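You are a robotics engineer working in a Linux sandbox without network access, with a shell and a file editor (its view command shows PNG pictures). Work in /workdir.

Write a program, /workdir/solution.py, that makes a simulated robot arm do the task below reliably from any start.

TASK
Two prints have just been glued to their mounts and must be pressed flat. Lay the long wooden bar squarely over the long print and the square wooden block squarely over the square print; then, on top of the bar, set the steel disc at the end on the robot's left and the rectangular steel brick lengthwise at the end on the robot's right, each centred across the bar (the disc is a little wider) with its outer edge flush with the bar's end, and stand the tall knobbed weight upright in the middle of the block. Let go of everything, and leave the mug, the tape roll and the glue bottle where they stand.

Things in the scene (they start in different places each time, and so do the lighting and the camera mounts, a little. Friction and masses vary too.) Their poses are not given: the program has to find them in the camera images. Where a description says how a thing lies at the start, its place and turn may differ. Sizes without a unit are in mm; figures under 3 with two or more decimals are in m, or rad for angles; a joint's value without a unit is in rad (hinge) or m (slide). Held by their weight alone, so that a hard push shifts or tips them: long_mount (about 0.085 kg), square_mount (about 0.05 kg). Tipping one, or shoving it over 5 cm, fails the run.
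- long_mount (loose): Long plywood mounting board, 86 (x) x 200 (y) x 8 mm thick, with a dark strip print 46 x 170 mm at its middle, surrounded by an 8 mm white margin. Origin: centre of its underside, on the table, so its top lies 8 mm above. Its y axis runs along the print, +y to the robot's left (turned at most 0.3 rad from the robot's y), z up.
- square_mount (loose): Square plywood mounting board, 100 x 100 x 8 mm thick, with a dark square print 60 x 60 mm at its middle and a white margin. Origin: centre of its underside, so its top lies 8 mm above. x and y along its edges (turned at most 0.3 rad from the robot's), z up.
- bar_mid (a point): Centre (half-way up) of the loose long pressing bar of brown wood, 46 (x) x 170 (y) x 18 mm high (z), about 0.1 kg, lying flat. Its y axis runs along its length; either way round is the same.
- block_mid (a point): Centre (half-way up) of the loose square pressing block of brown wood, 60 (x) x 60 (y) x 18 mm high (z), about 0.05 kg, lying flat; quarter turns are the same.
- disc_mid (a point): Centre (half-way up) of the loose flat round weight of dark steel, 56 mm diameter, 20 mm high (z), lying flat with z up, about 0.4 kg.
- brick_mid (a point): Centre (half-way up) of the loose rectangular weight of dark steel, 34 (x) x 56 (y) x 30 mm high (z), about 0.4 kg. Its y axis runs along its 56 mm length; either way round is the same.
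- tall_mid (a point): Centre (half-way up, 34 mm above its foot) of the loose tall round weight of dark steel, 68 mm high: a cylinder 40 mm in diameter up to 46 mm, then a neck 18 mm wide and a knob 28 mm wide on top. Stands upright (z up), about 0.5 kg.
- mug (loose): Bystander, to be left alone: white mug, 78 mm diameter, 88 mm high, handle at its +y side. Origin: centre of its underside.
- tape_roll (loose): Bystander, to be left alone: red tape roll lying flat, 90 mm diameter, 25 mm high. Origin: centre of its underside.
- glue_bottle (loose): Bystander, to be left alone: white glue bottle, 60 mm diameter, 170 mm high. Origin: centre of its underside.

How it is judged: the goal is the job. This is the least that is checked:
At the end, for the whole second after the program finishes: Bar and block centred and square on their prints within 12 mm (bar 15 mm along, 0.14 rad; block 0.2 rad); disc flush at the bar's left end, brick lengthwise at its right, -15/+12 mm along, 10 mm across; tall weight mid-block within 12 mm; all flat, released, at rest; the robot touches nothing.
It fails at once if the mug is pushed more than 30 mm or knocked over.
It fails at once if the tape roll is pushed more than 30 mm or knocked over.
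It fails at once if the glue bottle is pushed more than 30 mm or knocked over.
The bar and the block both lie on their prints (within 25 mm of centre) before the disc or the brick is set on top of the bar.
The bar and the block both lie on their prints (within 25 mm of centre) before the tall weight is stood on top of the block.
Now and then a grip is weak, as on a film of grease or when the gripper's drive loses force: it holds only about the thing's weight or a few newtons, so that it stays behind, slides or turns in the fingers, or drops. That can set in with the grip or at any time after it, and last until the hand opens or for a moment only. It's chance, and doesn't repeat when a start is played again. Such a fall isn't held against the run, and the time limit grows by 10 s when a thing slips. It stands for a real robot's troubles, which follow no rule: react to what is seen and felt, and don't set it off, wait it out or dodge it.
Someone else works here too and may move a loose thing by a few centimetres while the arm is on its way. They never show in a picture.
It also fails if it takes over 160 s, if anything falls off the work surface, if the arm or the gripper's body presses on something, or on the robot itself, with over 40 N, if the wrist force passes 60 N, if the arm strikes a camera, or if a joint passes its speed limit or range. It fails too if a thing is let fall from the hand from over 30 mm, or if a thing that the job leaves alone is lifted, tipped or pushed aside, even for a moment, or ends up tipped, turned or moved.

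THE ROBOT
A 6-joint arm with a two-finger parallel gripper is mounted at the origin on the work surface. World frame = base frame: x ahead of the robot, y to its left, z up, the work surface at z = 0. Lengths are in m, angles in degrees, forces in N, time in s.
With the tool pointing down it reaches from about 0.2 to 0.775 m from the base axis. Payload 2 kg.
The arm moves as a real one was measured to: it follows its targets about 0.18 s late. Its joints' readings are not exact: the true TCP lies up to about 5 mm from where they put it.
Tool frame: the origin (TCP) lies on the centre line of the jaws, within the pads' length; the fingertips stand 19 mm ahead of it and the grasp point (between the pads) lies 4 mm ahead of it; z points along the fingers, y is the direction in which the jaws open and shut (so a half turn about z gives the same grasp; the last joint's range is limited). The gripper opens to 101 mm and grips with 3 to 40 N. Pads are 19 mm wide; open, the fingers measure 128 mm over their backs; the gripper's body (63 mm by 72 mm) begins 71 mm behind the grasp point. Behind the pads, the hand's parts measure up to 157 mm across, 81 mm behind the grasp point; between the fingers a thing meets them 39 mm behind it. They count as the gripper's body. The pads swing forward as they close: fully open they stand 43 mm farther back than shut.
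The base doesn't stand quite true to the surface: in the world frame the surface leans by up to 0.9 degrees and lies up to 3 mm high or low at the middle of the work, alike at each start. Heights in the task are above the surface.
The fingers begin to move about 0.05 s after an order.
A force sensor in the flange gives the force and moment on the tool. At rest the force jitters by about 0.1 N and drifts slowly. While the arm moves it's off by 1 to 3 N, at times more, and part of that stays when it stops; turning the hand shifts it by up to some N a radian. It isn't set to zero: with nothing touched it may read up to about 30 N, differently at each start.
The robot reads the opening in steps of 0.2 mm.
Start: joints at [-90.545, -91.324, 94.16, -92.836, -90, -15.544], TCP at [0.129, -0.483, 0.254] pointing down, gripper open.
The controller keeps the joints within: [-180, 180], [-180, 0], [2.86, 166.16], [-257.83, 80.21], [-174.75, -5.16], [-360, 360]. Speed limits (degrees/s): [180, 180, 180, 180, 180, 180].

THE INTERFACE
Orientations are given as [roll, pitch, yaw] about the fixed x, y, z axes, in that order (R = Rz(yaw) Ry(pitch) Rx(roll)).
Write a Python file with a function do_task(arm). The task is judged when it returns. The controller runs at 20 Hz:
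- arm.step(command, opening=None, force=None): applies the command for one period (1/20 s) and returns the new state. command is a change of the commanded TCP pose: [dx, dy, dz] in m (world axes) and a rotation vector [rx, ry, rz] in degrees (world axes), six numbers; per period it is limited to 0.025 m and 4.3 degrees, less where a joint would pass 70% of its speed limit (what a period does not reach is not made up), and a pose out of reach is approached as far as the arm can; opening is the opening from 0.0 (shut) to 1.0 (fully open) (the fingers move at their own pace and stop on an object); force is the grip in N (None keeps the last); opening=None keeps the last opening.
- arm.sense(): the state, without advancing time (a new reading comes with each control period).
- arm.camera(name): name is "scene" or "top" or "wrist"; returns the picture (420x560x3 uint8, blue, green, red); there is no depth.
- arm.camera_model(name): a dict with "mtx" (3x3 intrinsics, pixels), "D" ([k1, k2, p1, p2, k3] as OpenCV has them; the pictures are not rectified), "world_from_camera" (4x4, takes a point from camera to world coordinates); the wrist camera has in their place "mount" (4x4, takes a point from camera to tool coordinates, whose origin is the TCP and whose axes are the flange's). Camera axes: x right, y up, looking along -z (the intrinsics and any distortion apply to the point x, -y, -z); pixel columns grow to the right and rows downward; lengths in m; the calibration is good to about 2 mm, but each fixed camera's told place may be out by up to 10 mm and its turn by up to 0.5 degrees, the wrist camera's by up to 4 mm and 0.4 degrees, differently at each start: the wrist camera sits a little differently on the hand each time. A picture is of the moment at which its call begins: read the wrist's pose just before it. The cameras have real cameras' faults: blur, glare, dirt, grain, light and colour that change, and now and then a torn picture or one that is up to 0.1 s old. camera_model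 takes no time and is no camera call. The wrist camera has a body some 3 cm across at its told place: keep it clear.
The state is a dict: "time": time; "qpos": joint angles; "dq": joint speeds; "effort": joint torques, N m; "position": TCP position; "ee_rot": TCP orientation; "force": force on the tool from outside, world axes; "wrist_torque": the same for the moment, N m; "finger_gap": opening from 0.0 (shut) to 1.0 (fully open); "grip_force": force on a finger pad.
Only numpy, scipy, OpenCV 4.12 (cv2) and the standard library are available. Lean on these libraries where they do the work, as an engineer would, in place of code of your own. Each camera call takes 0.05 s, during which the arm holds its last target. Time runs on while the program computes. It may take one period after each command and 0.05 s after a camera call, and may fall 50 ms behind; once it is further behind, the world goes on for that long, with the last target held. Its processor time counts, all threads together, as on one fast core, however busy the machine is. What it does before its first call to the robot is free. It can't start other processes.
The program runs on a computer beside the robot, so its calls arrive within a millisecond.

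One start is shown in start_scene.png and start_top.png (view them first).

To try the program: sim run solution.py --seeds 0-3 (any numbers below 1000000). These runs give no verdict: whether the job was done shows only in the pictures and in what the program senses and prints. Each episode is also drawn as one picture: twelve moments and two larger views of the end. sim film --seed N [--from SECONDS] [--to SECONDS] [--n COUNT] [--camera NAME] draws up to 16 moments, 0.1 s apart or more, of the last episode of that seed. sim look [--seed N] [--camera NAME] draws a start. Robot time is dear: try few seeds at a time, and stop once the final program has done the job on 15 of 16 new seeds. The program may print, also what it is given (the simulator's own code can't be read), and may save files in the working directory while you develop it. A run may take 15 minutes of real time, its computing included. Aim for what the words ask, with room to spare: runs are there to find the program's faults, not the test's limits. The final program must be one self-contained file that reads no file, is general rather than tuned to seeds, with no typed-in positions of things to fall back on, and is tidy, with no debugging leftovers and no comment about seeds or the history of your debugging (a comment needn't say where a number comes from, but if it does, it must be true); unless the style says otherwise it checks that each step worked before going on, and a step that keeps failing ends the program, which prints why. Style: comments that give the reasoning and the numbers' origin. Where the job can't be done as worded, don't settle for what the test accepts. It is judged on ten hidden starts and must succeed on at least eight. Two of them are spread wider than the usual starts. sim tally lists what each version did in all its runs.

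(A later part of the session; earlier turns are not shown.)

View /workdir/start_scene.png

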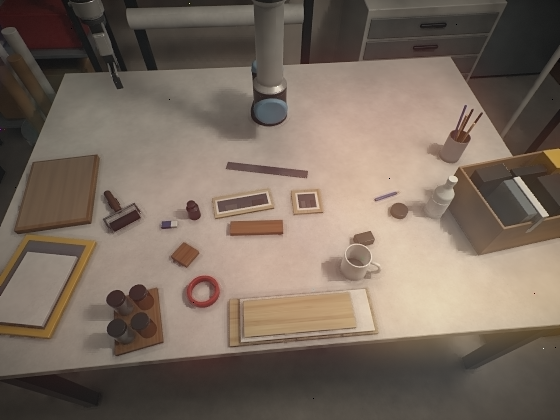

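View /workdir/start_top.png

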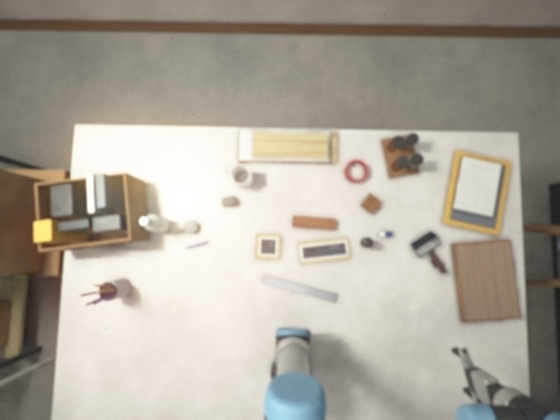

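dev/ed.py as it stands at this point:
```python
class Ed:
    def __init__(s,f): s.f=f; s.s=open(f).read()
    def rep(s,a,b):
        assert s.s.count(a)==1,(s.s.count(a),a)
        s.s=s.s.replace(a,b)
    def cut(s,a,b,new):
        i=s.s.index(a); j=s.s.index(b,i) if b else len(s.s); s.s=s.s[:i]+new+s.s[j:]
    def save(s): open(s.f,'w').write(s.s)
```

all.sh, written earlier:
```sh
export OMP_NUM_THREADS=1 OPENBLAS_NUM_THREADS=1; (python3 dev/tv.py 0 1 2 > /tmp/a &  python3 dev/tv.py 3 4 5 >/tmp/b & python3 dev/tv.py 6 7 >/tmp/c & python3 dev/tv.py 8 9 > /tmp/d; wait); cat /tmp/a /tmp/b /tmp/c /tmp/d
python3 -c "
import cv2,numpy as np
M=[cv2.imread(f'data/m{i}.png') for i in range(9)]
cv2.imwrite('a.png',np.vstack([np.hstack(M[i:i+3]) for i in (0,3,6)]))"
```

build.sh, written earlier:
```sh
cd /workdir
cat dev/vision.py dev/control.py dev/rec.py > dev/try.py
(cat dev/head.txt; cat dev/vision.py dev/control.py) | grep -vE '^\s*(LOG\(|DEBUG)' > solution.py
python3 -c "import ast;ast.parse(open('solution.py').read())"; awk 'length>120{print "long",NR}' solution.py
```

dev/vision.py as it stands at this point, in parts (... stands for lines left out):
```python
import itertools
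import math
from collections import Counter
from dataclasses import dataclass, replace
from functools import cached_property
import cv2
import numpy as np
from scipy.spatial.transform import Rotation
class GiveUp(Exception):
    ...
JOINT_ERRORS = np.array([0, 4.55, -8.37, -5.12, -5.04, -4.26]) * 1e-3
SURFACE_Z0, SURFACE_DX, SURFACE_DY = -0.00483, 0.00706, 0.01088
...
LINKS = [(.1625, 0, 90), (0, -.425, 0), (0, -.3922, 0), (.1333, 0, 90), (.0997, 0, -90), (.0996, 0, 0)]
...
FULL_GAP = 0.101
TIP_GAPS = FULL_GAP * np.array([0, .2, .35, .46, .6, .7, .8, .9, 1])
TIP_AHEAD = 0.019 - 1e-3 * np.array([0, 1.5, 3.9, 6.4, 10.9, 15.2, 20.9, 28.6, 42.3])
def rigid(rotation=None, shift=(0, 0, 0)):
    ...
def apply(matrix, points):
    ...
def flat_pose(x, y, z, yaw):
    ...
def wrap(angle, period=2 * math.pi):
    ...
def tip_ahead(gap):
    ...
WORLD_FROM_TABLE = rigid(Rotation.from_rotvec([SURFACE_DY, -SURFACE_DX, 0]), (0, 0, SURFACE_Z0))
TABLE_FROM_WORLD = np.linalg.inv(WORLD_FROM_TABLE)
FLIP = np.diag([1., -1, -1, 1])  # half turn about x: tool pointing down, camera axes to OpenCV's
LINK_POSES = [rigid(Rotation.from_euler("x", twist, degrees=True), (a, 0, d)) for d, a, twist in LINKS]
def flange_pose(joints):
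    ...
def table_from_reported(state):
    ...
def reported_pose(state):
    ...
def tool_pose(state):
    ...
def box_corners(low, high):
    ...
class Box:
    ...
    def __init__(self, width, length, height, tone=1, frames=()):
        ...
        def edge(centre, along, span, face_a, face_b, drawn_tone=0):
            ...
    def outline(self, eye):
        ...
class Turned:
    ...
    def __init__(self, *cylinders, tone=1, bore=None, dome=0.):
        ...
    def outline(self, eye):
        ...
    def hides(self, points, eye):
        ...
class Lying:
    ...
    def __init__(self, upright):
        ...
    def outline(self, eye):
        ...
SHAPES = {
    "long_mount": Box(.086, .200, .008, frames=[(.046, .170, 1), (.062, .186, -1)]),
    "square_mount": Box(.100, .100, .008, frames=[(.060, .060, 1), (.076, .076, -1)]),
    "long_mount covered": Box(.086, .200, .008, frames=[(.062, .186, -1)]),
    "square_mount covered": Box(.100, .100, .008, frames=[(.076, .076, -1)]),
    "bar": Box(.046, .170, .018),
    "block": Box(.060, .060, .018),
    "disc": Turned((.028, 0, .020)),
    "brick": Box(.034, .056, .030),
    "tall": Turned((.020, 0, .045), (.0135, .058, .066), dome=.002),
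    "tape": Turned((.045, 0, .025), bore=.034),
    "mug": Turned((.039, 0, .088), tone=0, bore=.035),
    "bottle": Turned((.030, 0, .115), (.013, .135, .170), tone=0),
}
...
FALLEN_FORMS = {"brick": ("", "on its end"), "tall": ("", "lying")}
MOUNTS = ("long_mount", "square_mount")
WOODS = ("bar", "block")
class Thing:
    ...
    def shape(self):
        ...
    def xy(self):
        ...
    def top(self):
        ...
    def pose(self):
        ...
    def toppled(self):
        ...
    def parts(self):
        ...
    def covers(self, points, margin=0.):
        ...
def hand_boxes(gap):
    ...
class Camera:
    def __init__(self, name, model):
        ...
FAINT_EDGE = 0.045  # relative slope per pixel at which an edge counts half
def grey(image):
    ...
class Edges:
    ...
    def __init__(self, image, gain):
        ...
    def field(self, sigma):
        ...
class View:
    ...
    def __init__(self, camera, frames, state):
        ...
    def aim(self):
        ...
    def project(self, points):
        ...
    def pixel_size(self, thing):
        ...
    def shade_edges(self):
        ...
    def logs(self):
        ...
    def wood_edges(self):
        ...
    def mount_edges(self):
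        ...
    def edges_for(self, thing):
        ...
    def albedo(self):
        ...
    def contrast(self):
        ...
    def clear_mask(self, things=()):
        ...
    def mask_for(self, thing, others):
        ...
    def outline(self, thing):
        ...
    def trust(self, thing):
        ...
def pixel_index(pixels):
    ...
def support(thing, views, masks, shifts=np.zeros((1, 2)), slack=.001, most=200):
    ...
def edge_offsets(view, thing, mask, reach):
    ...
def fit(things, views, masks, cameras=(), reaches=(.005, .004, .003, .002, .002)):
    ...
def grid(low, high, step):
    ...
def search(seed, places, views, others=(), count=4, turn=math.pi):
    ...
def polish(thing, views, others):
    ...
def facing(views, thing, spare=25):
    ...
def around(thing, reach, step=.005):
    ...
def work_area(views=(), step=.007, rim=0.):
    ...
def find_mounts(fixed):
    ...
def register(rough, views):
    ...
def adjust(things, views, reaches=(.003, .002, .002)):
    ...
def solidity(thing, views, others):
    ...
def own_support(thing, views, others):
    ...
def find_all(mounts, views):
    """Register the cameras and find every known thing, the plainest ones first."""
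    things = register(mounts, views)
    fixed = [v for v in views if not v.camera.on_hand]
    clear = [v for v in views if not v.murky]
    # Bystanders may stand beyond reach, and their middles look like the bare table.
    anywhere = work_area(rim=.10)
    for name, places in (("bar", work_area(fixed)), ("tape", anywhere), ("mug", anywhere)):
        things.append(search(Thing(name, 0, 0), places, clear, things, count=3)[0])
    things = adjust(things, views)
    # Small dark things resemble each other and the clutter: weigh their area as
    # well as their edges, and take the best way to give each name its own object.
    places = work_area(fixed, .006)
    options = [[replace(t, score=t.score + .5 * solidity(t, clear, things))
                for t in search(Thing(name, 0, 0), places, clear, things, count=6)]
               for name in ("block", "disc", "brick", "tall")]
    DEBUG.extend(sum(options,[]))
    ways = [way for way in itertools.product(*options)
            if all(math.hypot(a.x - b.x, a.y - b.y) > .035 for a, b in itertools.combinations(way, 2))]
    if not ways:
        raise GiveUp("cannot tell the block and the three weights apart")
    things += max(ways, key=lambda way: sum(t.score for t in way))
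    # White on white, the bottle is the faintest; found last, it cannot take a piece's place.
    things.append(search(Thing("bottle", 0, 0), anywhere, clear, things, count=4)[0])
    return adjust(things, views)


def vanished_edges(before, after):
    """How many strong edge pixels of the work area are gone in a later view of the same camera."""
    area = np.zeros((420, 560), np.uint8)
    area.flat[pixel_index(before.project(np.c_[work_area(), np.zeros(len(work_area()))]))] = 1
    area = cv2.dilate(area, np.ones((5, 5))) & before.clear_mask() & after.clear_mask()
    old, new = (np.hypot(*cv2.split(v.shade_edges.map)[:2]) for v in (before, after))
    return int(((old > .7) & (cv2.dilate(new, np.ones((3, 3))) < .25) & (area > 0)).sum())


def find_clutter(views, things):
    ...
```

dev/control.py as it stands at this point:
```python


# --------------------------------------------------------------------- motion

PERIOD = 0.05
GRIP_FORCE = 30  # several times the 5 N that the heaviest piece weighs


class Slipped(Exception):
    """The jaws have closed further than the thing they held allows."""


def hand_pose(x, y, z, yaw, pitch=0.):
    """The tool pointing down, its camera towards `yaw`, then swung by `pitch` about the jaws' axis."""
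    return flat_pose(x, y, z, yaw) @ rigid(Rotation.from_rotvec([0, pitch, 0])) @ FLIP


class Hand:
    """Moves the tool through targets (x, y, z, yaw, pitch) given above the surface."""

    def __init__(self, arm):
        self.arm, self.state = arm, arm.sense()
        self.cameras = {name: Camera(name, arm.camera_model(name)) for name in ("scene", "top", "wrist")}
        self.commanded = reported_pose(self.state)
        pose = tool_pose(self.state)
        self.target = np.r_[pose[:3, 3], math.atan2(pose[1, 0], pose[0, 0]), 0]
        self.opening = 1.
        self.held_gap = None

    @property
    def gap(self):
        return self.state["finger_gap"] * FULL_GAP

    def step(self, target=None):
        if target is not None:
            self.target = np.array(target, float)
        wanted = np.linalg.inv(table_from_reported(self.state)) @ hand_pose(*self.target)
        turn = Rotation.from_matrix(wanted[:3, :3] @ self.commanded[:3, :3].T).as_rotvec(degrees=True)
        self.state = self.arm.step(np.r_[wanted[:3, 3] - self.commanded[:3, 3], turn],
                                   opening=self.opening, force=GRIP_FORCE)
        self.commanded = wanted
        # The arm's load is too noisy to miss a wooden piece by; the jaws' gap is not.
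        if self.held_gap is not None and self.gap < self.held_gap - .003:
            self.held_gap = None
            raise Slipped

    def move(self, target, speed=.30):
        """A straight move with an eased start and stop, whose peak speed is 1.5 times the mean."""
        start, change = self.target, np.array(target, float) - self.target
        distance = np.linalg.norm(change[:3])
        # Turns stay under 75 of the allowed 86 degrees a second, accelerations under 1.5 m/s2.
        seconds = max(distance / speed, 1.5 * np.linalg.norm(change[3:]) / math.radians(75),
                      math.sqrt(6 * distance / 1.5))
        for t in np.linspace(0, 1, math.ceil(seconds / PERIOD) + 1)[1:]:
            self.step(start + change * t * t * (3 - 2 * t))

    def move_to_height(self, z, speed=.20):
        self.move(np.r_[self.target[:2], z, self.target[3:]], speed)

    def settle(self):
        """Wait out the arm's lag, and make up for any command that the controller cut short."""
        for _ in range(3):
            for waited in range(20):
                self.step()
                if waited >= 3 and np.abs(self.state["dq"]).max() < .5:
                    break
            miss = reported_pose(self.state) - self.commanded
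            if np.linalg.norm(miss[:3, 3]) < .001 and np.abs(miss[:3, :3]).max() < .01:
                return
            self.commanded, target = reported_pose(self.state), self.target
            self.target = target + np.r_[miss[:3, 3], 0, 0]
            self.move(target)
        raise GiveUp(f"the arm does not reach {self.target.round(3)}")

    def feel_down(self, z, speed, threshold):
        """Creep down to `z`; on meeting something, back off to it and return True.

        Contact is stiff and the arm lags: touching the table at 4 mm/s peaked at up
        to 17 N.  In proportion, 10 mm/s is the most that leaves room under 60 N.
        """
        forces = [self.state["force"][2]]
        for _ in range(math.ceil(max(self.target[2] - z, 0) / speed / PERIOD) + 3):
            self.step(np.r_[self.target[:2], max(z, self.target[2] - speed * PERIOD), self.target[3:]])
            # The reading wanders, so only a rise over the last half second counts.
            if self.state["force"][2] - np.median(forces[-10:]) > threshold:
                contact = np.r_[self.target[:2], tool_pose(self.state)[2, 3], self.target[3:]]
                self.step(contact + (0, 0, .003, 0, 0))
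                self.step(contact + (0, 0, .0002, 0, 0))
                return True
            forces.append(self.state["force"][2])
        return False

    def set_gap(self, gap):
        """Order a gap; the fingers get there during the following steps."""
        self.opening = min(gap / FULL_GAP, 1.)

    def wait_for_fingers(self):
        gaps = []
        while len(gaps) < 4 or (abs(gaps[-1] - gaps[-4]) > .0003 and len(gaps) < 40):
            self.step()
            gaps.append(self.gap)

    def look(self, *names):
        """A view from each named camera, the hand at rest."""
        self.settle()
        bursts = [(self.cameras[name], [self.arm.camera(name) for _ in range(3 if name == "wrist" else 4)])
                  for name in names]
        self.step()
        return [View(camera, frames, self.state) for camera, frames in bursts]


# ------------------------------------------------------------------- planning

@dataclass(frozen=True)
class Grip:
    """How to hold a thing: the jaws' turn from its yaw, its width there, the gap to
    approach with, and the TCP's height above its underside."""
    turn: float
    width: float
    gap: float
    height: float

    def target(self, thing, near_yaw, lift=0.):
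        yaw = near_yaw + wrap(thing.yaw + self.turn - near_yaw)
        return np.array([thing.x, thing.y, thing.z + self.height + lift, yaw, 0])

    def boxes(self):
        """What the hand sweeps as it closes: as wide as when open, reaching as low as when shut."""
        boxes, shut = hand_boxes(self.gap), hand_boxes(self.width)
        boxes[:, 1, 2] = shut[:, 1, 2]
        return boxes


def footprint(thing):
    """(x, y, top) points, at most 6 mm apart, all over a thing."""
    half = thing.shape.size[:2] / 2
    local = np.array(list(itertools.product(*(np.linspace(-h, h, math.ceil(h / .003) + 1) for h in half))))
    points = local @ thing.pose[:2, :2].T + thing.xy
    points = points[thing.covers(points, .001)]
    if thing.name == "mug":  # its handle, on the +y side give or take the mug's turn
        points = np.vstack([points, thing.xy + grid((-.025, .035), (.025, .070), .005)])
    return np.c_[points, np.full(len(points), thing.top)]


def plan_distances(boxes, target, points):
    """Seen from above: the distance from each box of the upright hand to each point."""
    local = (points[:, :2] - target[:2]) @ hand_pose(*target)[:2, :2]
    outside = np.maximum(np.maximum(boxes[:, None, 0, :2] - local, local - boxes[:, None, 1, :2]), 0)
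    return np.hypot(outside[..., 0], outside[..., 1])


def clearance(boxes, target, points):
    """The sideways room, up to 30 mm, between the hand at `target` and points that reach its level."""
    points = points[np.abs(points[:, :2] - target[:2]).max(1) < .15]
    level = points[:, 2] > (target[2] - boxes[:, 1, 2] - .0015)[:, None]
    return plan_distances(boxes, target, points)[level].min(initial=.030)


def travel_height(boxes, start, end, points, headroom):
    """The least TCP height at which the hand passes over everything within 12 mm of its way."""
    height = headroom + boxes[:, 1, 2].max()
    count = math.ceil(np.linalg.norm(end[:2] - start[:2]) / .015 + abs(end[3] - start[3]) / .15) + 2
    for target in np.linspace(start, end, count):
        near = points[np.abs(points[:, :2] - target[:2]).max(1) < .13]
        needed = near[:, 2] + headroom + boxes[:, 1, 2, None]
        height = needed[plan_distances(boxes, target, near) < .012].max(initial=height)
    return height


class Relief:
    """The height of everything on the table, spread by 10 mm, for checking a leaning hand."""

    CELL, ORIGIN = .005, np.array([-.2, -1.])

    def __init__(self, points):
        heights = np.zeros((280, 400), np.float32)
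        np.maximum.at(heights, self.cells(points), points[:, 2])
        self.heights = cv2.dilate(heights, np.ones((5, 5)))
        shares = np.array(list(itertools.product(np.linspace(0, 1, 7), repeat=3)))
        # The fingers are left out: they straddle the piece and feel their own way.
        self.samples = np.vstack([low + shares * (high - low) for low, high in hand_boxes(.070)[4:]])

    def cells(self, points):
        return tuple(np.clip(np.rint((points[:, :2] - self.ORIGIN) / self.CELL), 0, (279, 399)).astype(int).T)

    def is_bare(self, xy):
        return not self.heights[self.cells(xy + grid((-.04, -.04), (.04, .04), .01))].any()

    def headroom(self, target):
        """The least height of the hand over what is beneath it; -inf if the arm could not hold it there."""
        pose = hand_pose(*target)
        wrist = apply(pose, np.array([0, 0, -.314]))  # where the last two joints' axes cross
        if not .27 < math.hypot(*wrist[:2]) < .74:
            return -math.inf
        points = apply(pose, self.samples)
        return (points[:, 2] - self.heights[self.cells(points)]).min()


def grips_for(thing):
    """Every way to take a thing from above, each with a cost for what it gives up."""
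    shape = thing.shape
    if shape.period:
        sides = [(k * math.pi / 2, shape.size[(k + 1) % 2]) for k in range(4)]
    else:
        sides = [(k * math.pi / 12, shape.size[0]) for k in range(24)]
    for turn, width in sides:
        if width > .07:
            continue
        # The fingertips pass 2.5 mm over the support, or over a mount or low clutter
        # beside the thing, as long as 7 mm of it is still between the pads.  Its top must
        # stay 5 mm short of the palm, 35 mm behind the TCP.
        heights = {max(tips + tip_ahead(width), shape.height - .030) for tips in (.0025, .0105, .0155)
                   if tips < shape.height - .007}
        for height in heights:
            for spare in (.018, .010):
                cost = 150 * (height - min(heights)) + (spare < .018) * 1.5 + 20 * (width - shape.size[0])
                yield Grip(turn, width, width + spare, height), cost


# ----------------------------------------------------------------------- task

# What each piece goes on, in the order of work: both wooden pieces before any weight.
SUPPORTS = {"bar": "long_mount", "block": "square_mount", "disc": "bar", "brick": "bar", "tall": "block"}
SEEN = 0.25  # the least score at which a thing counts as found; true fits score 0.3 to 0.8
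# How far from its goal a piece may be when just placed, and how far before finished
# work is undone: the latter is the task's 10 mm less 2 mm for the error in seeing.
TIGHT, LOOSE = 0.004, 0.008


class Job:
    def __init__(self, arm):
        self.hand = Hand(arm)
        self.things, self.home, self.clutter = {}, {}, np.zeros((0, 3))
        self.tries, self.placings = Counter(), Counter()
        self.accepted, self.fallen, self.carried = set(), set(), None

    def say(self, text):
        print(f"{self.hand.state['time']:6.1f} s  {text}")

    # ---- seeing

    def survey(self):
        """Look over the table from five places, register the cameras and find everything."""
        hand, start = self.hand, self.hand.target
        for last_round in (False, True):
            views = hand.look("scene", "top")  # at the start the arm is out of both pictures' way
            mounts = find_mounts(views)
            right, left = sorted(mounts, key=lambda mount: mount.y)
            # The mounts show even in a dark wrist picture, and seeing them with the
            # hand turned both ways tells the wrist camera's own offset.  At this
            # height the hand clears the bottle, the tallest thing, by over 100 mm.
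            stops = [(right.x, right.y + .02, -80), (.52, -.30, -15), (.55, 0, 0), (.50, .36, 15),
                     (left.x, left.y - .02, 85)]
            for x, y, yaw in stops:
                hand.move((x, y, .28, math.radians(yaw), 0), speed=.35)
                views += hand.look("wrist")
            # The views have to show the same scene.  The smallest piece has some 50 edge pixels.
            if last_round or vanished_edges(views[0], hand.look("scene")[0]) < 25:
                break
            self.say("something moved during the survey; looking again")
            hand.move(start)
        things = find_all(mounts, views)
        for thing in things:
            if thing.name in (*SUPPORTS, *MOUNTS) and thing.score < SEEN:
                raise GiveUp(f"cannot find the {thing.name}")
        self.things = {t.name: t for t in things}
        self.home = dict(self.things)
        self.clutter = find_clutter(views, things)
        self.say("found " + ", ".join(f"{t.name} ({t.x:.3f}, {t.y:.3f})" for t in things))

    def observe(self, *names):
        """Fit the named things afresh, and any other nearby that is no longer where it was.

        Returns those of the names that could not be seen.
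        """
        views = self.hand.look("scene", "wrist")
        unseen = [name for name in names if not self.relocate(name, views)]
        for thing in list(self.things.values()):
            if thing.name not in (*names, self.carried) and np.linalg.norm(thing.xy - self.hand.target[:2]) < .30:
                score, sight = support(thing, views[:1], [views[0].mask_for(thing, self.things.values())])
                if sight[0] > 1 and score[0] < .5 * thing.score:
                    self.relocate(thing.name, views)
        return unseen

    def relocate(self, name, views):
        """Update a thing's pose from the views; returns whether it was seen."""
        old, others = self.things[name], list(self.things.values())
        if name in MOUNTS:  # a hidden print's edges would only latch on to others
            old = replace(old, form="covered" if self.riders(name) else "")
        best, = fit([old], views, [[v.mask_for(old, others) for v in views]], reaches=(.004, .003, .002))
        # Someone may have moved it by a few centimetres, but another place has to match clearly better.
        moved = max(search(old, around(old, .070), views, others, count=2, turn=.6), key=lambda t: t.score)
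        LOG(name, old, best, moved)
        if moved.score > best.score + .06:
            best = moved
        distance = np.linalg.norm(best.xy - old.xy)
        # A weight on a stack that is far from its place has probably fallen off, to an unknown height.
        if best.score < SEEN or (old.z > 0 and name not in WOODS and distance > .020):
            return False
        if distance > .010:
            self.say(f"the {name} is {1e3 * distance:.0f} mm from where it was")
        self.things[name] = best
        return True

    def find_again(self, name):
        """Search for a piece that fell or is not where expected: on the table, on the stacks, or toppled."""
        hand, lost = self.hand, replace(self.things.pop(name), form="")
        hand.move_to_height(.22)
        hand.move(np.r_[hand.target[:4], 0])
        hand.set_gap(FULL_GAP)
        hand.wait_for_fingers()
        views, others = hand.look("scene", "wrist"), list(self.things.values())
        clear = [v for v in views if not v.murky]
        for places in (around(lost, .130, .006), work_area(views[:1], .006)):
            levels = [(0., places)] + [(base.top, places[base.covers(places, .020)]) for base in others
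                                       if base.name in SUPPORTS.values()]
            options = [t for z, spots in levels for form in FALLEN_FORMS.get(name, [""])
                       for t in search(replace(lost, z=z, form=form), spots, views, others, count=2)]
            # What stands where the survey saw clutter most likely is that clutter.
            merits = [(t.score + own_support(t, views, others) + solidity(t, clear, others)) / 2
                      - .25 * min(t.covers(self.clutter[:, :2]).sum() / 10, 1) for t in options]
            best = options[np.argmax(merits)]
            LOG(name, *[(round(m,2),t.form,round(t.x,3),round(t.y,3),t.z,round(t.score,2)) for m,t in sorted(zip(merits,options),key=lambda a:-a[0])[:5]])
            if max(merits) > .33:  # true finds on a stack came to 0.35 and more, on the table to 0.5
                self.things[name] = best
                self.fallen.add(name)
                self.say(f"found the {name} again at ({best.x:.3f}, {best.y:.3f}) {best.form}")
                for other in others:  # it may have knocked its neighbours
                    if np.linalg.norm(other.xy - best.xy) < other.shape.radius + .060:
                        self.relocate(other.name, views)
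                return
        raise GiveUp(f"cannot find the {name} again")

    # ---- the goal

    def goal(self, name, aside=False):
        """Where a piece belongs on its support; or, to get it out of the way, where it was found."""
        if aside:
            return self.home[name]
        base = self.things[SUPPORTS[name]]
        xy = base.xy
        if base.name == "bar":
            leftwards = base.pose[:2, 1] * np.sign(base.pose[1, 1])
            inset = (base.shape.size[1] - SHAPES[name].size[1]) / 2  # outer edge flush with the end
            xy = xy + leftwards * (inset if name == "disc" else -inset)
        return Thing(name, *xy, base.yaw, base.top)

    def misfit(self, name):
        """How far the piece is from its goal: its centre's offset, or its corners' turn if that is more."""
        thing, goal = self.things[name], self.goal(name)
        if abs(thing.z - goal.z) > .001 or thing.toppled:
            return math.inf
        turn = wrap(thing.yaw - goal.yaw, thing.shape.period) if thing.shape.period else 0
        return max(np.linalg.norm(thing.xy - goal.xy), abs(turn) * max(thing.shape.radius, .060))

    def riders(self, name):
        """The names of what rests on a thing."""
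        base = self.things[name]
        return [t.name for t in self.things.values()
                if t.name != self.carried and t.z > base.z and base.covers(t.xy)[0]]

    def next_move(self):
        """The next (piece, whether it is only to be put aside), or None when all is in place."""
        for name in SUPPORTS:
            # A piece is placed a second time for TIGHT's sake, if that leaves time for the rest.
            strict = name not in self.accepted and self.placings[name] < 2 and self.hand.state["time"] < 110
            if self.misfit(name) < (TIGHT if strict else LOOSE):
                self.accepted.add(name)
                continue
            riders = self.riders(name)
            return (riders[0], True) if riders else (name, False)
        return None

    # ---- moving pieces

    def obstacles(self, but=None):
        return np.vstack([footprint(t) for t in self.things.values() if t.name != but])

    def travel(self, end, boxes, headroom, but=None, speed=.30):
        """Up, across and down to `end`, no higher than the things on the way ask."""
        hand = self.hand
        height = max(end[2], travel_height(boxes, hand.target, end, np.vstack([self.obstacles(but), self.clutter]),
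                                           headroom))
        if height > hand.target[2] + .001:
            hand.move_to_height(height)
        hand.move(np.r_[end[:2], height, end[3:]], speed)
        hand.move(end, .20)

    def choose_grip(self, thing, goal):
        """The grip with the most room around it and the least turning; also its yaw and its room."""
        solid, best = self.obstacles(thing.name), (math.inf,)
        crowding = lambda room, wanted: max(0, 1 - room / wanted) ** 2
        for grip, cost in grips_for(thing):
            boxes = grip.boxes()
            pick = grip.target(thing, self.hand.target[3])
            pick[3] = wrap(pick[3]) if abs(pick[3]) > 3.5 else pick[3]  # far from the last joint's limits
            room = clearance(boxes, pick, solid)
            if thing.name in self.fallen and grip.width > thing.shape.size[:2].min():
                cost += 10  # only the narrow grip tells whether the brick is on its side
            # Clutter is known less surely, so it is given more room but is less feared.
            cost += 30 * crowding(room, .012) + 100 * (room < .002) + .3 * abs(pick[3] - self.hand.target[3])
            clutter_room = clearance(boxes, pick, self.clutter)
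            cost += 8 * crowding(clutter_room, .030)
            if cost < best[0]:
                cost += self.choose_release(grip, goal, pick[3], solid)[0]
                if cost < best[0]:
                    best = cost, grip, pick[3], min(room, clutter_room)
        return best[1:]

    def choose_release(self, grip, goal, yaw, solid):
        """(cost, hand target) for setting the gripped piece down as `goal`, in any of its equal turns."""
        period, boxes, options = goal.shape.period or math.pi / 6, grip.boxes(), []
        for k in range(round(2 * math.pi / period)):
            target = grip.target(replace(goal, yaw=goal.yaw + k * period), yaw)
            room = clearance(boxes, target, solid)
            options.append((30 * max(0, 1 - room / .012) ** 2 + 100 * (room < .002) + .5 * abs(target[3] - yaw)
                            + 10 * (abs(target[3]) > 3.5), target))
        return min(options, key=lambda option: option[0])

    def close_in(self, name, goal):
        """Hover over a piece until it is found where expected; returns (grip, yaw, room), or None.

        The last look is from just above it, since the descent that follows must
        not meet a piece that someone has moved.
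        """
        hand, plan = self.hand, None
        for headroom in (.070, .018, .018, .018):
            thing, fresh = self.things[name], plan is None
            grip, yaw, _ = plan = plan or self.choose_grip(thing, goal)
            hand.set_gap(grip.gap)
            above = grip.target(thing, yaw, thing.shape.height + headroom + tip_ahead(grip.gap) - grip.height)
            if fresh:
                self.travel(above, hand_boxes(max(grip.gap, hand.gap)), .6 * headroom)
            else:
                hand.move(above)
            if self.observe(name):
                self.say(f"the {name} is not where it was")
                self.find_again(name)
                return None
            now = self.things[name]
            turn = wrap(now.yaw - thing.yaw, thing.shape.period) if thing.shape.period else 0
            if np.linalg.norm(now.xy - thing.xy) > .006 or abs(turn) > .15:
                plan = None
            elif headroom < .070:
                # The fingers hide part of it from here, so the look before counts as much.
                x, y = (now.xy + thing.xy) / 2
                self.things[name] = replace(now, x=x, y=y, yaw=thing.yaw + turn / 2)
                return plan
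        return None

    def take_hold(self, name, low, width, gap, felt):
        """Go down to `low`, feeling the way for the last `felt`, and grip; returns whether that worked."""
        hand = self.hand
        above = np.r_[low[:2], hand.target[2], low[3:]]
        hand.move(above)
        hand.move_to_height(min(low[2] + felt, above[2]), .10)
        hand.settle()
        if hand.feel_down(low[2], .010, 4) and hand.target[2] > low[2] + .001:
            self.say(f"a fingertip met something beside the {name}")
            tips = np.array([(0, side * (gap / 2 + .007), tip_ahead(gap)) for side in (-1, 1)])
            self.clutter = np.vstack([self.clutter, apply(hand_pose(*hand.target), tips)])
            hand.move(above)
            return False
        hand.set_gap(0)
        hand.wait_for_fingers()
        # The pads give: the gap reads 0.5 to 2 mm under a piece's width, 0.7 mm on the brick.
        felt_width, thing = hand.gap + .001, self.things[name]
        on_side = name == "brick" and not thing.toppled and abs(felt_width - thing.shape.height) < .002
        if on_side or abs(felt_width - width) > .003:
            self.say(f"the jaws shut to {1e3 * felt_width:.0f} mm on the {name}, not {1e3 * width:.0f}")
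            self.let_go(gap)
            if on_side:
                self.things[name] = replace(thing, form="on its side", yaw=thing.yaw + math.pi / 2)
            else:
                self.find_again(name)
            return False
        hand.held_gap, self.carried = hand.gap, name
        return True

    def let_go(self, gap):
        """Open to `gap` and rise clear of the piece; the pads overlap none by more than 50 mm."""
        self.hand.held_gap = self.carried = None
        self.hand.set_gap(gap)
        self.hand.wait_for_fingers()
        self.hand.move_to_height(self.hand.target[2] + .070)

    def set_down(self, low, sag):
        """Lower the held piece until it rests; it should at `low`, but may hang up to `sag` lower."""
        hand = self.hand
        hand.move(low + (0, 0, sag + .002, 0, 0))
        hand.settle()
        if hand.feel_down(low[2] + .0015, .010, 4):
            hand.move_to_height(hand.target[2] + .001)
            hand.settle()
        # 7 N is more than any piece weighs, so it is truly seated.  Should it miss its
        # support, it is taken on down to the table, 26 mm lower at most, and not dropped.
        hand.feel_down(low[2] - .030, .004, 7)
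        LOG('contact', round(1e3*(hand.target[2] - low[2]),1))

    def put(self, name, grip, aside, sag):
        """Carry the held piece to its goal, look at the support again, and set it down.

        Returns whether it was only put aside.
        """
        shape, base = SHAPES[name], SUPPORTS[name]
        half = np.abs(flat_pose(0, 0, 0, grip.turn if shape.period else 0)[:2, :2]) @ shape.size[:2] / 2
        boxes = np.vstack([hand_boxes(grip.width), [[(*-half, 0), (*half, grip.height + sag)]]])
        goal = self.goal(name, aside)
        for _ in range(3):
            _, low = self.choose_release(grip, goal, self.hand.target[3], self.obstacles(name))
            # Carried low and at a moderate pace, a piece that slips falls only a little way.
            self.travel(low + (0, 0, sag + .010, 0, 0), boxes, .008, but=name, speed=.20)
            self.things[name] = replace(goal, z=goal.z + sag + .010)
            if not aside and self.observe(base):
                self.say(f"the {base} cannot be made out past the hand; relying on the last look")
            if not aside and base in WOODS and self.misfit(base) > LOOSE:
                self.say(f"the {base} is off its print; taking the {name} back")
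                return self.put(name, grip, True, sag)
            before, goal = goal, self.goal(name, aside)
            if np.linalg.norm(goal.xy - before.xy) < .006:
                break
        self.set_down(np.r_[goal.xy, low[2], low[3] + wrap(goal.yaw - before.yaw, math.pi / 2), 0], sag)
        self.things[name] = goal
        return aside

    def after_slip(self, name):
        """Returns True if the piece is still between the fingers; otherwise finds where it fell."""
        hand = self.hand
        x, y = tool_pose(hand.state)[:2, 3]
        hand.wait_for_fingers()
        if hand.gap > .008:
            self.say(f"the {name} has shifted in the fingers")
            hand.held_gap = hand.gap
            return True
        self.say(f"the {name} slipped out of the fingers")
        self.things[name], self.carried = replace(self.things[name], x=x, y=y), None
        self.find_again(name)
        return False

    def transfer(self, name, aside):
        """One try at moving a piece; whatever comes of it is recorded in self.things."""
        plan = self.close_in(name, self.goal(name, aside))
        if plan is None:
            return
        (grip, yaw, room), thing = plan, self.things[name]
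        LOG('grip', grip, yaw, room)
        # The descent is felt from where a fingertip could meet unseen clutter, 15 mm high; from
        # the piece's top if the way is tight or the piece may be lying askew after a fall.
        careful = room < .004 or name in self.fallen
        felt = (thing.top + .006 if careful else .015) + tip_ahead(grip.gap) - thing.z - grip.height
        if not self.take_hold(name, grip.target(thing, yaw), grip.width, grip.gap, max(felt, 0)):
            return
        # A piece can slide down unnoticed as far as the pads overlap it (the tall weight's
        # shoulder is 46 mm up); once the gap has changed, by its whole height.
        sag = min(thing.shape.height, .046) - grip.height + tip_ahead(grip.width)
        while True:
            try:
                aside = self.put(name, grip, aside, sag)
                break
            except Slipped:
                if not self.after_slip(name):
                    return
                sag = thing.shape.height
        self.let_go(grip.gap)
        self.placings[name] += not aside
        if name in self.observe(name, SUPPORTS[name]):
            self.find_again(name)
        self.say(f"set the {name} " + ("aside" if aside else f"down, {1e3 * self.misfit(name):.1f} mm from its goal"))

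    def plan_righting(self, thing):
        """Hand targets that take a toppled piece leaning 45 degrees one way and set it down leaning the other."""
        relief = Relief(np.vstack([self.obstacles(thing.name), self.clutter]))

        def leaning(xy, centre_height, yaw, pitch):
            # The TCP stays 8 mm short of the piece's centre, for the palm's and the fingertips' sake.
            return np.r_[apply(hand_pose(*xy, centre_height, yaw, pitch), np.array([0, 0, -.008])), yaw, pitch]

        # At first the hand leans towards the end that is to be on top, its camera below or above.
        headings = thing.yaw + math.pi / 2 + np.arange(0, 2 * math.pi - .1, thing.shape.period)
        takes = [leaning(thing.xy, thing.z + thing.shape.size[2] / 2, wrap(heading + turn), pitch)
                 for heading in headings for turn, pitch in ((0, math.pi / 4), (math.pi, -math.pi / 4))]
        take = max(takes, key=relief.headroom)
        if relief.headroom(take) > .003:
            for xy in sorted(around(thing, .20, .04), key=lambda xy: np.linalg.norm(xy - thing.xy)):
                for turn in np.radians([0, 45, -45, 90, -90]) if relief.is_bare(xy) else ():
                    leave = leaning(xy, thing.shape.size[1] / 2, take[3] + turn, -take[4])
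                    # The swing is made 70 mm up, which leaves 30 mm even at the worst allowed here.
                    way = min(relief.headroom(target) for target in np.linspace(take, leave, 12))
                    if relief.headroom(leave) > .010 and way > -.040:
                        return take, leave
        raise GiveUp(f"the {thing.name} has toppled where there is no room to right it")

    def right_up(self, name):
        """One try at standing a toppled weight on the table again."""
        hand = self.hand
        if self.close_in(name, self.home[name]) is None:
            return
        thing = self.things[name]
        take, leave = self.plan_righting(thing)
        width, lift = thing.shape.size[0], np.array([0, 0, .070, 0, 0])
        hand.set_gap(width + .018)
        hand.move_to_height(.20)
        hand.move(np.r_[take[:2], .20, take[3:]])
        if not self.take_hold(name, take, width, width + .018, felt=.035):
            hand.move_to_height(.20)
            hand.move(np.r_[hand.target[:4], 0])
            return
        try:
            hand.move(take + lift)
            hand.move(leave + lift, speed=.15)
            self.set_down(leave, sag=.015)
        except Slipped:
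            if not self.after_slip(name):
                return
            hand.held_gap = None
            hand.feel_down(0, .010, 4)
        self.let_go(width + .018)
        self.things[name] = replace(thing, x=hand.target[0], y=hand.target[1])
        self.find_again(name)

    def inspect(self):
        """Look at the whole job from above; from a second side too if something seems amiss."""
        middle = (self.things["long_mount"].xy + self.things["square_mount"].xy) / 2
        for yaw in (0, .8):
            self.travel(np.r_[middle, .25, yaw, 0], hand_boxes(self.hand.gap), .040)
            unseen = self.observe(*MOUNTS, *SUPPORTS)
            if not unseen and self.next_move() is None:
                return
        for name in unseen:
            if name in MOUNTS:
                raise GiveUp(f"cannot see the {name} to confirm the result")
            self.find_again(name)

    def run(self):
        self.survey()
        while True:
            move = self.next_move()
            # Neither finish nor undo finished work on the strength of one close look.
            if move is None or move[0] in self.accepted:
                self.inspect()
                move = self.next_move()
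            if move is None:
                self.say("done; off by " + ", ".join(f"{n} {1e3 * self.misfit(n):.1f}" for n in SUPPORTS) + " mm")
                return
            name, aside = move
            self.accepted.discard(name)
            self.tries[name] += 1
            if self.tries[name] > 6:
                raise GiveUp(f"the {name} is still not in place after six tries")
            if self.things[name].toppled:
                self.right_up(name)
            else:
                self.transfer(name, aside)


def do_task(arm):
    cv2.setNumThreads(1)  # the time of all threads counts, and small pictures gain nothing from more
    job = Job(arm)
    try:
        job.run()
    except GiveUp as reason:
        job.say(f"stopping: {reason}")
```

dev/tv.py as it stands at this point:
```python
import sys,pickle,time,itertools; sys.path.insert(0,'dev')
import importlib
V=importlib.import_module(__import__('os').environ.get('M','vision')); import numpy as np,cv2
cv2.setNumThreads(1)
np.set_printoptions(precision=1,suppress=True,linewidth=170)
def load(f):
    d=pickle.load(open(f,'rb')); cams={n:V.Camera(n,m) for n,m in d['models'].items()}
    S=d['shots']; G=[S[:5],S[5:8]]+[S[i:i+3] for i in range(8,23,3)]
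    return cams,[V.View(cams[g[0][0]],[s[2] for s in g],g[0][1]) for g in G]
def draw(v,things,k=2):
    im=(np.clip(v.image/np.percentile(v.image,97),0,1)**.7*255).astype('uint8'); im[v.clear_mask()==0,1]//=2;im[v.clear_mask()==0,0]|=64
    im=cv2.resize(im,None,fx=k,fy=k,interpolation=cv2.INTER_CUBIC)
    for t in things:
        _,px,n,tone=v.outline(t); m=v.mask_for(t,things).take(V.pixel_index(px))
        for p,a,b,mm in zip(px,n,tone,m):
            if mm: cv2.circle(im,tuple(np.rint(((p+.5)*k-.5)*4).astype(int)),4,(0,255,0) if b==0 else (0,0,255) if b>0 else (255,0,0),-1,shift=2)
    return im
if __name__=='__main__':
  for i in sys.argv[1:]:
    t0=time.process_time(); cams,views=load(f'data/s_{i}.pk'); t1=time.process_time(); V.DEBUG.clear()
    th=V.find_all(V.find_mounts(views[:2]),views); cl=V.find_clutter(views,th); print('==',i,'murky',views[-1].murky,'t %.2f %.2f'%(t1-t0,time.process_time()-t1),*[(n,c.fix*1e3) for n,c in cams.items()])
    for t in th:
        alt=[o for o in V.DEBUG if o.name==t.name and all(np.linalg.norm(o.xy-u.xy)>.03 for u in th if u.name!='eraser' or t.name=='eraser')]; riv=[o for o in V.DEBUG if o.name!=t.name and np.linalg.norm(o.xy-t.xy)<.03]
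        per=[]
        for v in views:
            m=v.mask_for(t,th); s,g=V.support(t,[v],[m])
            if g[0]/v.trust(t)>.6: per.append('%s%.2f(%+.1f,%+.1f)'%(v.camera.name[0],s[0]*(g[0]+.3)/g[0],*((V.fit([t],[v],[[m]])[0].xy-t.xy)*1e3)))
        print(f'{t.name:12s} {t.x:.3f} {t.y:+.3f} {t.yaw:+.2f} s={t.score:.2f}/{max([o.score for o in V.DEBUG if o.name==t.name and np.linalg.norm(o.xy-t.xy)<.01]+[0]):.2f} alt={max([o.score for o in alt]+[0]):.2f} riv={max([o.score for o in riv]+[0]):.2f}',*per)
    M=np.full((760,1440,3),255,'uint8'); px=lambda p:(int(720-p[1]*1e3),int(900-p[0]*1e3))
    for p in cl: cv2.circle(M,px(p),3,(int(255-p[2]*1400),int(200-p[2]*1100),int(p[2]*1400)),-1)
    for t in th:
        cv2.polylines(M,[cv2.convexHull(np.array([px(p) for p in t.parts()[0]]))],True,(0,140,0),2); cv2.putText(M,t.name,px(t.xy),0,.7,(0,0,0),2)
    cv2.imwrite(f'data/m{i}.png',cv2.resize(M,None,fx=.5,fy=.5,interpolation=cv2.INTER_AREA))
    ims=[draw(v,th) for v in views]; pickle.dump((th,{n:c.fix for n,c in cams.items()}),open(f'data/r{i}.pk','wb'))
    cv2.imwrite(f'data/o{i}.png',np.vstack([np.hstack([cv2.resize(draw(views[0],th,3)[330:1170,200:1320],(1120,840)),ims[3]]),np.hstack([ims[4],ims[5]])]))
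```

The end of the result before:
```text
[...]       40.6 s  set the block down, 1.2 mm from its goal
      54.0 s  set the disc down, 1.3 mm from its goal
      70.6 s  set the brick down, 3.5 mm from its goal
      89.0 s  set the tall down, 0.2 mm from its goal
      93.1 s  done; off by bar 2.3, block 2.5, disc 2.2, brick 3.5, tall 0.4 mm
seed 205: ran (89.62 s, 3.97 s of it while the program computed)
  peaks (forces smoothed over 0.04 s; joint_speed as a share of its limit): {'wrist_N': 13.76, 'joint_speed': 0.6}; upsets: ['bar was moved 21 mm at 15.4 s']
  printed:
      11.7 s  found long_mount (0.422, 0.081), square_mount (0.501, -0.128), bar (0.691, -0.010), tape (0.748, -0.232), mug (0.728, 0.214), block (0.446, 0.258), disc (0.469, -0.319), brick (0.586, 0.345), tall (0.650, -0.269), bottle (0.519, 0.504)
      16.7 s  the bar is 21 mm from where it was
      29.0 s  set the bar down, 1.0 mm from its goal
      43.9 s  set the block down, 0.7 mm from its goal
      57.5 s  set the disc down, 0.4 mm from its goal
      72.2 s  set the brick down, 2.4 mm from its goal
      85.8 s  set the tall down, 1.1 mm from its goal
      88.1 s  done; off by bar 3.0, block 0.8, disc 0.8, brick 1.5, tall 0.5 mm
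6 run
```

```bash
cd /workdir; python3 - <<'E'
import sys; sys.path.insert(0,'dev')
from ed import Ed
e=Ed('dev/vision.py')
e.rep('''    """Register the cameras and find every known thing, the plainest ones first."""''','''    """Register the cameras and find every known thing, the plainest ones first.

    Also returns the doubles: other places that match a bystander nearly as well.
    """''')
e.cut("    # Bystanders may stand beyond reach","    things = adjust(things, views)\n    # Small",'''    doubles = []

    def add_bystander(name):
        # A brush pot can pass for the mug.  The hand keeps clear of every good match, and the one
        # nearest the mounts gets the name.  Bystanders may stand a little beyond reach.
        found = search(Thing(name, 0, 0), work_area(rim=.10), clear, things, count=6)
        good = [t for i, t in enumerate(found) if t.score >= found[0].score - .35 * abs(found[0].score)
                and not any(better.covers(t.xy, .010)[0] for better in found[:i])]
        good.sort(key=lambda t: np.linalg.norm(2 * t.xy - mounts[0].xy - mounts[1].xy))
        things.append(good[0])
        doubles.extend(good[1:])

    things.append(search(Thing("bar", 0, 0), work_area(fixed), clear, things, count=3)[0])
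    add_bystander("tape")
    add_bystander("mug")
''')
e.cut("    # White on white","def vanished_edges",'''    add_bystander("bottle")  # white on white, it is the faintest; found last, it cannot take a piece's place
    return adjust(things, views), doubles


''')
e.save()
e=Ed('dev/control.py')
e.rep("things = find_all(mounts, views)","things, self.doubles = find_all(mounts, views)")
e.rep("self.things, self.home, self.clutter = {}, {}, np.zeros((0, 3))","self.things, self.home, self.doubles, self.clutter = {}, {}, [], np.zeros((0, 3))")
e.rep("[footprint(t) for t in self.things.values() if t.name != but]","[footprint(t) for t in (*self.things.values(), *self.doubles) if t.name != but]")
e.rep("        self.home = dict(self.things)\n","        self.home = dict(self.things)\n        LOG('doubles',[t.name for t in self.doubles],*self.doubles, *things)\n")
e.save()
e=Ed('dev/tv.py'); e.rep("th=V.find_all(V.find_mounts(views[:2]),views);","th,db=V.find_all(V.find_mounts(views[:2]),views); print('doubles',[(t.name,t.xy*1e3,round(t.score,2)) for t in db]);"); e.save()
E
bash dev/build.sh;  bash dev/all.sh > /tmp/all; grep -E "doubles|bottle|mug|tape" /tmp/all | sed 's/\/0.00.*//' | paste - - - - ; sim run dev/try.py --seeds 203 | cut -c1-420
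```

```text
doubles [('mug', array([288.2, 669.6]), np.float64(0.35))]	tape         0.779 -0.258 +0.00 s=0.57	mug          0.700 +0.258 +0.00 s=0.52	bottle       0.565 +0.513 +0.00 s=0.43
doubles [('mug', array([286.8, 671.8]), np.float64(0.33)), ('bottle', array([311.2, 647.8]), np.float64(0.2))]	tape         0.747 -0.249 +0.00 s=0.57	mug          0.718 +0.206 +0.00 s=0.50	bottle       0.544 +0.494 +0.00 s=0.27
doubles [('mug', array([292.4, 670.4]), np.float64(0.36))]	tape         0.719 -0.232 +0.00 s=0.53	mug          0.748 +0.226 +0.00 s=0.44	bottle       0.478 +0.471 +0.00 s=0.37
doubles [('mug', array([289.4, 671.4]), np.float64(0.38))]	tape         0.759 -0.249 +0.00 s=0.56	mug          0.736 +0.239 +0.00 s=0.48	bottle       0.525 +0.511 +0.00 s=0.35
doubles []	tape         0.765 -0.277 +0.00 s=0.56	mug          0.700 +0.201 +0.00 s=0.57	bottle       0.531 +0.509 +0.00 s=0.38
doubles [('mug', array([299.7, 664.4]), np.float64(0.33)), ('bottle', array([316.1, 654.5]), np.float64(0.19))]	tape         0.714 -0.209 +0.00 s=0.53	mug          0.740 +0.232 +0.00 s=0.52	bottle       0.550 +0.484 +0.00 s=0.29
doubles [('mug', array([290.8, 673. ]), np.float64(0.33))]	tape         0.788 -0.279 +0.00 s=0.55	mug          0.735 +0.258 +0.00 s=0.51	bottle       0.558 +0.515 +0.00 s=0.31
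doubles []	tape         0.686 -0.275 +0.00 s=0.47	mug          0.732 +0.252 +0.00 s=0.51	bottle       0.541 +0.497 +0.00 s=0.32
doubles [('mug', array([289.1, 666.9]), np.float64(0.34)), ('bottle', array([310.5, 659.1]), np.float64(0.2))]	tape         0.759 -0.265 +0.00 s=0.48	mug          0.743 +0.226 +0.00 s=0.44	bottle       0.535 +0.469 +0.00 s=0.29
doubles [('mug', array([294.2, 663.5]), np.float64(0.36)), ('bottle', array([308.7, 662.4]), np.float64(0.21))]	tape         0.704 -0.210 +0.00 s=0.57	mug          0.724 +0.206 +0.00 s=0.53	bottle       0.561 +0.523 +0.00 s=0.33
seed 203: ran (96.56 s, 6.96 s of it while the program computed)
  peaks (forces smoothed over 0.04 s; joint_speed as a share of its limit): {'wrist_N': 13.31, 'joint_speed': 0.61}; upsets: ['bar was moved 23 mm at 17.3 s']
  printed:
             doubles ['mug', 'bottle'] (291.9,673.5,0,0.000 s0.36) (309.2,656.4,0,0.000 s0.17) (414.0,94.8,0,-0.160 s0.51) (541.4,-106.0,0,-0.036 s0.51) (570.2,60.0,0,0.104 s0.55) (708.3,-178.6,0,0.000 s0.51) (739.2,145.4,0,0.000 s0.37) (571.3,-248.7,0,-0.022 s0.45) (451.1,291.0,0,0.000 s0.62) (459.1,-266.4,0,0.822 s0.53) (617.4,254.3,0,0.000 s0.55) (498.1,479.1,0,0.000 s0.19)
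      11.8 s  found long_mount (0.414, 0.095), square_mount (0.541, -0.106), bar (0.570, 0.060), tape (0.708, -0.179), mug (0.739, 0.145), block (0.571, -0.249), disc (0.451, 0.291), brick (0.459, -0.266), tall (0.617, 0.254), bottle (0.498, 0.479)
             bar (570.2,60.0,0,0.104 s0.55) (571.8,60.2,0,0.104 s0.04) (558.9,79.6,0,0.105 s0.38)
      18.4 s  the bar is 23 mm from where it was
             square_mount (541.4,-106.0,0,-0.036 s0.51) (541.4,-106.6,0,-0.033 s0.07) (543.9,-110.1,0,0.075 s0.07)
             bar (558.9,79.6,0,0.105 s0.38) (559.0,79.6,0,0.108 s0.37) (559.0,79.6,0,0.108 s0.37)
             square_mount (541.4,-106.0,0,-0.036 s0.51) (541.5,-106.5,0,-0.032 s0.07) (544.1,-110.2,0,0.073 s0.07)
             grip Grip(turn=1.5707963267948966, width=np.float64(0.046), gap=np.float64(0.064), height=0.015203510351035105) 1.6756304277042084 0.03
      22.6 s  the bar slipped out of the fingers
             bar (np.float64(0.66), '', np.float64(0.559), np.float64(0.08), 0.0, np.float64(0.43)) (np.float64(0.42), '', np.float64(0.556), np.float64(0.112), 0.0, np.float64(0.25)) (np.float64(0.18), '', np.float64(0.572), np.float64(-0.031), 0.008, np.float64(0.09)) (np.float64(0.12), '', np.float64(0.44), np.float64(0.106), 0.008, np.float64(0.1)) (np.float64(0.1), '', np.float64(0.564), np.float64(-0.032), 0.00
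      25.2 s  found the bar again at (0.559, 0.080) 
             long_mount (414.0,94.8,0,-0.160 s0.51) (413.7,94.9,0,-0.159 s0.37) (413.7,94.9,0,-0.159 s0.37)
             bar (559.3,80.1,0,0.105 s0.43) (559.4,79.7,0,0.106 s0.37) (559.4,79.7,0,0.106 s0.37)
             square_mount (541.4,-106.0,0,-0.036 s0.51) (541.5,-106.5,0,-0.031 s0.07) (544.0,-110.2,0,0.073 s0.07)
             bar (559.4,79.7,0,0.106 s0.37) (559.4,79.6,0,0.109 s0.37) (559.4,79.6,0,0.109 s0.37)
             square_mount (541.4,-106.0,0,-0.036 s0.51) (541.5,-106.5,0,-0.032 s0.07) (544.1,-110.3,0,0.073 s0.07)
             grip Grip(turn=1.5707963267948966, width=np.float64(0.046), gap=np.float64(0.064), height=0.015203510351035105) 1.6756780288338162 0.03
             long_mount (413.7,94.9,0,-0.159 s0.37) (414.3,94.6,0,-0.161 s0.29) (414.3,94.6,0,-0.161 s0.29)
             square_mount (541.4,-106.0,0,-0.036 s0.51) (541.9,-106.9,0,-0.032 s0.14) (542.0,-107.1,0,-0.029 s0.14)
             contact 0.5
             bar (414.3,94.6,8,-0.161 s0.00) (414.5,94.9,8,-0.161 s0.35) (414.5,94.9,8,-0.161 s0.35)
             long_mount (414.3,94.6,0,-0.161 s0.29) (414.3,94.8,0,-0.160 s0.37) (414.3,94.8,0,-0.160 s0.38)
             square_mount (541.4,-106.0,0,-0.036 s0.51) (541.5,-106.2,0,-0.034 s0.11) (541.5,-106.2,0,-0.034 s0.11)
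      38.1 s  set the bar down, 0.2 mm from its goal
             block (571.3,-248.7,0,-0.022 s0.45) (570.5,-248.7,0,-0.014 s0.32) (570.5,-248.7,0,-0.014 s0.32)
             square_mount (541.4,-106.0,0,-0.036 s0.51) (540.5,-105.8,0,-0.035 s0.21) (540.5,-105.8,0,-0.035 s0.21)
             block (570.5,-248.7,0,-0.014 s0.32) (570.1,-248.7,0,-0.011 s0.38) (570.1,-248.7,0,-0.011 s0.38)
             square_mount (541.4,-106.0,0,-0.036 s0.51) (540.4,-105.5,0,-0.037 s0.17) (540.4,-105.5,0,-0.037 s0.17)
             grip Grip(turn=0.0, width=np.float64(0.06), gap=np.float64(0.078), height=0.010790947666195193) -0.02239052192611135 0.03
             square_mount (541.4,-106.0,0,-0.036 s0.51) (540.7,-106.0,0,-0.038 s0.44) (540.7,-106.0,0,-0.038 s0.43)
             contact -3.2
             block (540.7,-106.0,8,-0.038 s0.00) (540.8,-105.7,8,-0.033 s0.42) (540.8,-105.7,8,-0.033 s0.42)
             square_mount (540.7,-106.0,0,-0.038 s0.44) (540.7,-106.0,0,-0.035 s0.35) (540.7,-106.0,0,-0.035 s0.35)
      51.4 s  set the block down, 0.3 mm from its goal
             disc (451.1,291.0,0,0.000 s0.62) (451.1,290.6,0,0.000 s0.59) (451.1,290.6,0,0.000 s0.59)
             bar (414.5,94.9,8,-0.161 s0.35) (414.0,94.5,8,-0.159 s0.26) (414.0,94.5,8,-0.159 s0.26)
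             disc (451.1,290.6,0,0.000 s0.59) (450.1,290.4,0,0.000 s0.60) (449.9,290.4,0,0.000 s0.59)
             grip Grip(turn=0.0, width=np.float64(0.056), gap=np.float64(0.074), height=0.012063932107496464) 0.0 0.03
             bar (414.0,94.5,8,-0.159 s0.26) (414.1,95.0,8,-0.160 s0.29) (414.1,95.0,8,-0.160 s0.29)
             square_mount (540.7,-106.0,0,-0.035 s0.35) (541.7,-105.9,0,-0.035 s0.08) (544.1,-104.1,0,-0.034 s0.10)
             block (540.8,-105.7,8,-0.033 s0.42) (540.8,-105.2,8,-0.037 s0.05) (568.1,-106.2,8,-0.032 s0.06)
             contact 0.7
             disc (423.1,151.3,26,-0.160 s0.00) (423.1,151.4,26,-0.160 s0.49) (423.1,151.4,26,-0.160 s0.49)
             bar (414.1,95.0,8,-0.160 s0.29) (414.2,95.2,8,-0.158 s0.23) (414.2,95.2,8,-0.158 s0.23)
             square_mount (540.7,-106.0,0,-0.035 s0.35) (541.7,-105.8,0,-0.035 s0.11) (544.1,-104.2,0,-0.033 s0.10)
             block (540.8,-105.7,8,-0.033 s0.42) (540.7,-105.3,8,-0.037 s0.05) (540.7,-105.2,8,-0.038 s0.05)
      63.9 s  set the disc down, 0.1 mm from its goal
             brick (459.1,-266.4,0,0.822 s0.53) (458.9,-266.9,0,0.813 s0.36) (458.8,-267.0,0,0.812 s0.35)
             square_mount (540.7,-106.0,0,-0.035 s0.35) (541.4,-106.4,0,-0.039 s0.15) (544.3,-104.3,0,-0.043 s0.09)
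             block (540.8,-105.7,8,-0.033 s0.42) (540.7,-105.3,8,-0.036 s0.04) (567.9,-106.2,8,-0.032 s0.05)
             brick (458.9,-266.9,0,0.813 s0.36) (458.6,-267.4,0,0.804 s0.40) (458.7,-267.4,0,0.805 s0.40)
             square_mount (540.7,-106.0,0,-0.035 s0.35) (541.4,-106.3,0,-0.036 s0.12) (544.2,-109.2,0,0.059 s0.09)
             block (540.8,-105.7,8,-0.033 s0.42) (540.8,-105.4,8,-0.035 s0.05) (540.9,-105.3,8,-0.037 s0.05)
             grip Grip(turn=0.0, width=np.float64(0.056), gap=np.float64(0.074), height=0.012063932107496464) 0.8221114954610038 0.02051923324409997
             bar (414.1,95.0,8,-0.160 s0.29) (414.0,95.1,8,-0.160 s0.29) (414.0,95.1,8,-0.160 s0.29)
             square_mount (540.7,-106.0,0,-0.035 s0.35) (541.6,-106.0,0,-0.035 s0.21) (544.1,-104.4,0,-0.034 s0.12)
             block (540.8,-105.7,8,-0.033 s0.42) (540.8,-105.3,8,-0.035 s0.07) (568.1,-106.2,8,-0.032 s0.07)
             contact 0.6
             brick (404.9,38.8,26,-0.160 s0.00) (404.9,39.5,26,-0.150 s0.40) (404.9,39.5,26,-0.145 s0.40)
             bar (414.0,95.1,8,-0.160 s0.29) (413.9,95.2,8,-0.161 s0.29) (413.9,95.1,8,-0.161 s0.29)
             square_mount (540.7,-106.0,0,-0.035 s0.35) (541.5,-106.2,0,-0.035 s0.23) (543.9,-104.3,0,-0.028 s0.12)
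             block (540.8,-105.7,8,-0.033 s0.42) (540.8,-105.3,8,-0.037 s0.11) (521.8,-83.7,8,-0.036 s0.10)
      78.5 s  set the brick down, 0.7 mm from its goal
             tall (617.4,254.3,0,0.000 s0.55) (616.8,254.3,0,0.000 s0.49) (616.7,254.3,0,0.000 s0.50)
             tall (616.8,254.3,0,0.000 s0.49) (616.5,254.4,0,0.000 s0.53) (616.5,254.4,0,0.000 s0.53)
             grip Grip(turn=6.021385919380436, width=np.float64(0.04), gap=np.float64(0.057999999999999996), height=0.038000000000000006) -0.2617993877991497 0.03
             block (540.8,-105.7,8,-0.033 s0.42) (540.7,-105.7,8,-0.037 s0.39) (540.8,-105.7,8,-0.037 s0.39)
             square_mount (540.7,-106.0,0,-0.035 s0.35) (540.9,-106.1,0,-0.036 s0.32) (540.9,-106.1,0,-0.036 s0.32)
             contact 0.5
             tall (540.7,-105.7,26,-0.037 s0.00) (540.1,-105.0,26,-0.037 s0.40) (540.1,-105.0,26,-0.037 s0.39)
             block (540.7,-105.7,8,-0.037 s0.39) (540.9,-105.7,8,-0.037 s0.44) (540.9,-105.7,8,-0.037 s0.44)
      92.5 s  set the tall down, 1.1 mm from its goal
             long_mount (414.3,94.8,0,-0.160 s0.37) (414.1,94.3,0,-0.161 s0.38) (414.1,94.3,0,-0.161 s0.38)
             square_mount (540.9,-106.1,0,-0.036 s0.32) (541.6,-106.1,0,-0.038 s0.36) (541.6,-106.1,0,-0.038 s0.36)
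             bar (413.9,95.2,8,-0.161 s0.29) (413.8,94.6,8,-0.161 s0.31) (413.8,94.6,8,-0.161 s0.31)
             block (540.9,-105.7,8,-0.037 s0.44) (541.4,-105.4,8,-0.034 s0.28) (541.4,-105.7,8,-0.033 s0.28)
             disc (423.1,151.4,26,-0.160 s0.49) (423.7,151.3,26,-0.160 s0.45) (423.9,151.3,26,-0.160 s0.46)
             brick (404.9,39.5,26,-0.150 s0.40) (404.6,39.2,26,-0.145 s0.31) (404.5,39.3,26,-0.145 s0.31)
             tall (540.1,-105.0,26,-0.037 s0.40) (540.5,-105.3,26,-0.037 s0.26) (540.5,-105.4,26,-0.037 s0.26)
      94.8 s  done; off by bar 0.4, block 0.7, disc 0.8, brick 1.0, tall 0.9 mm
    saved run 8
seed 203 drawn, picture: /workdir/pics/film_33_203.png
1 run
```

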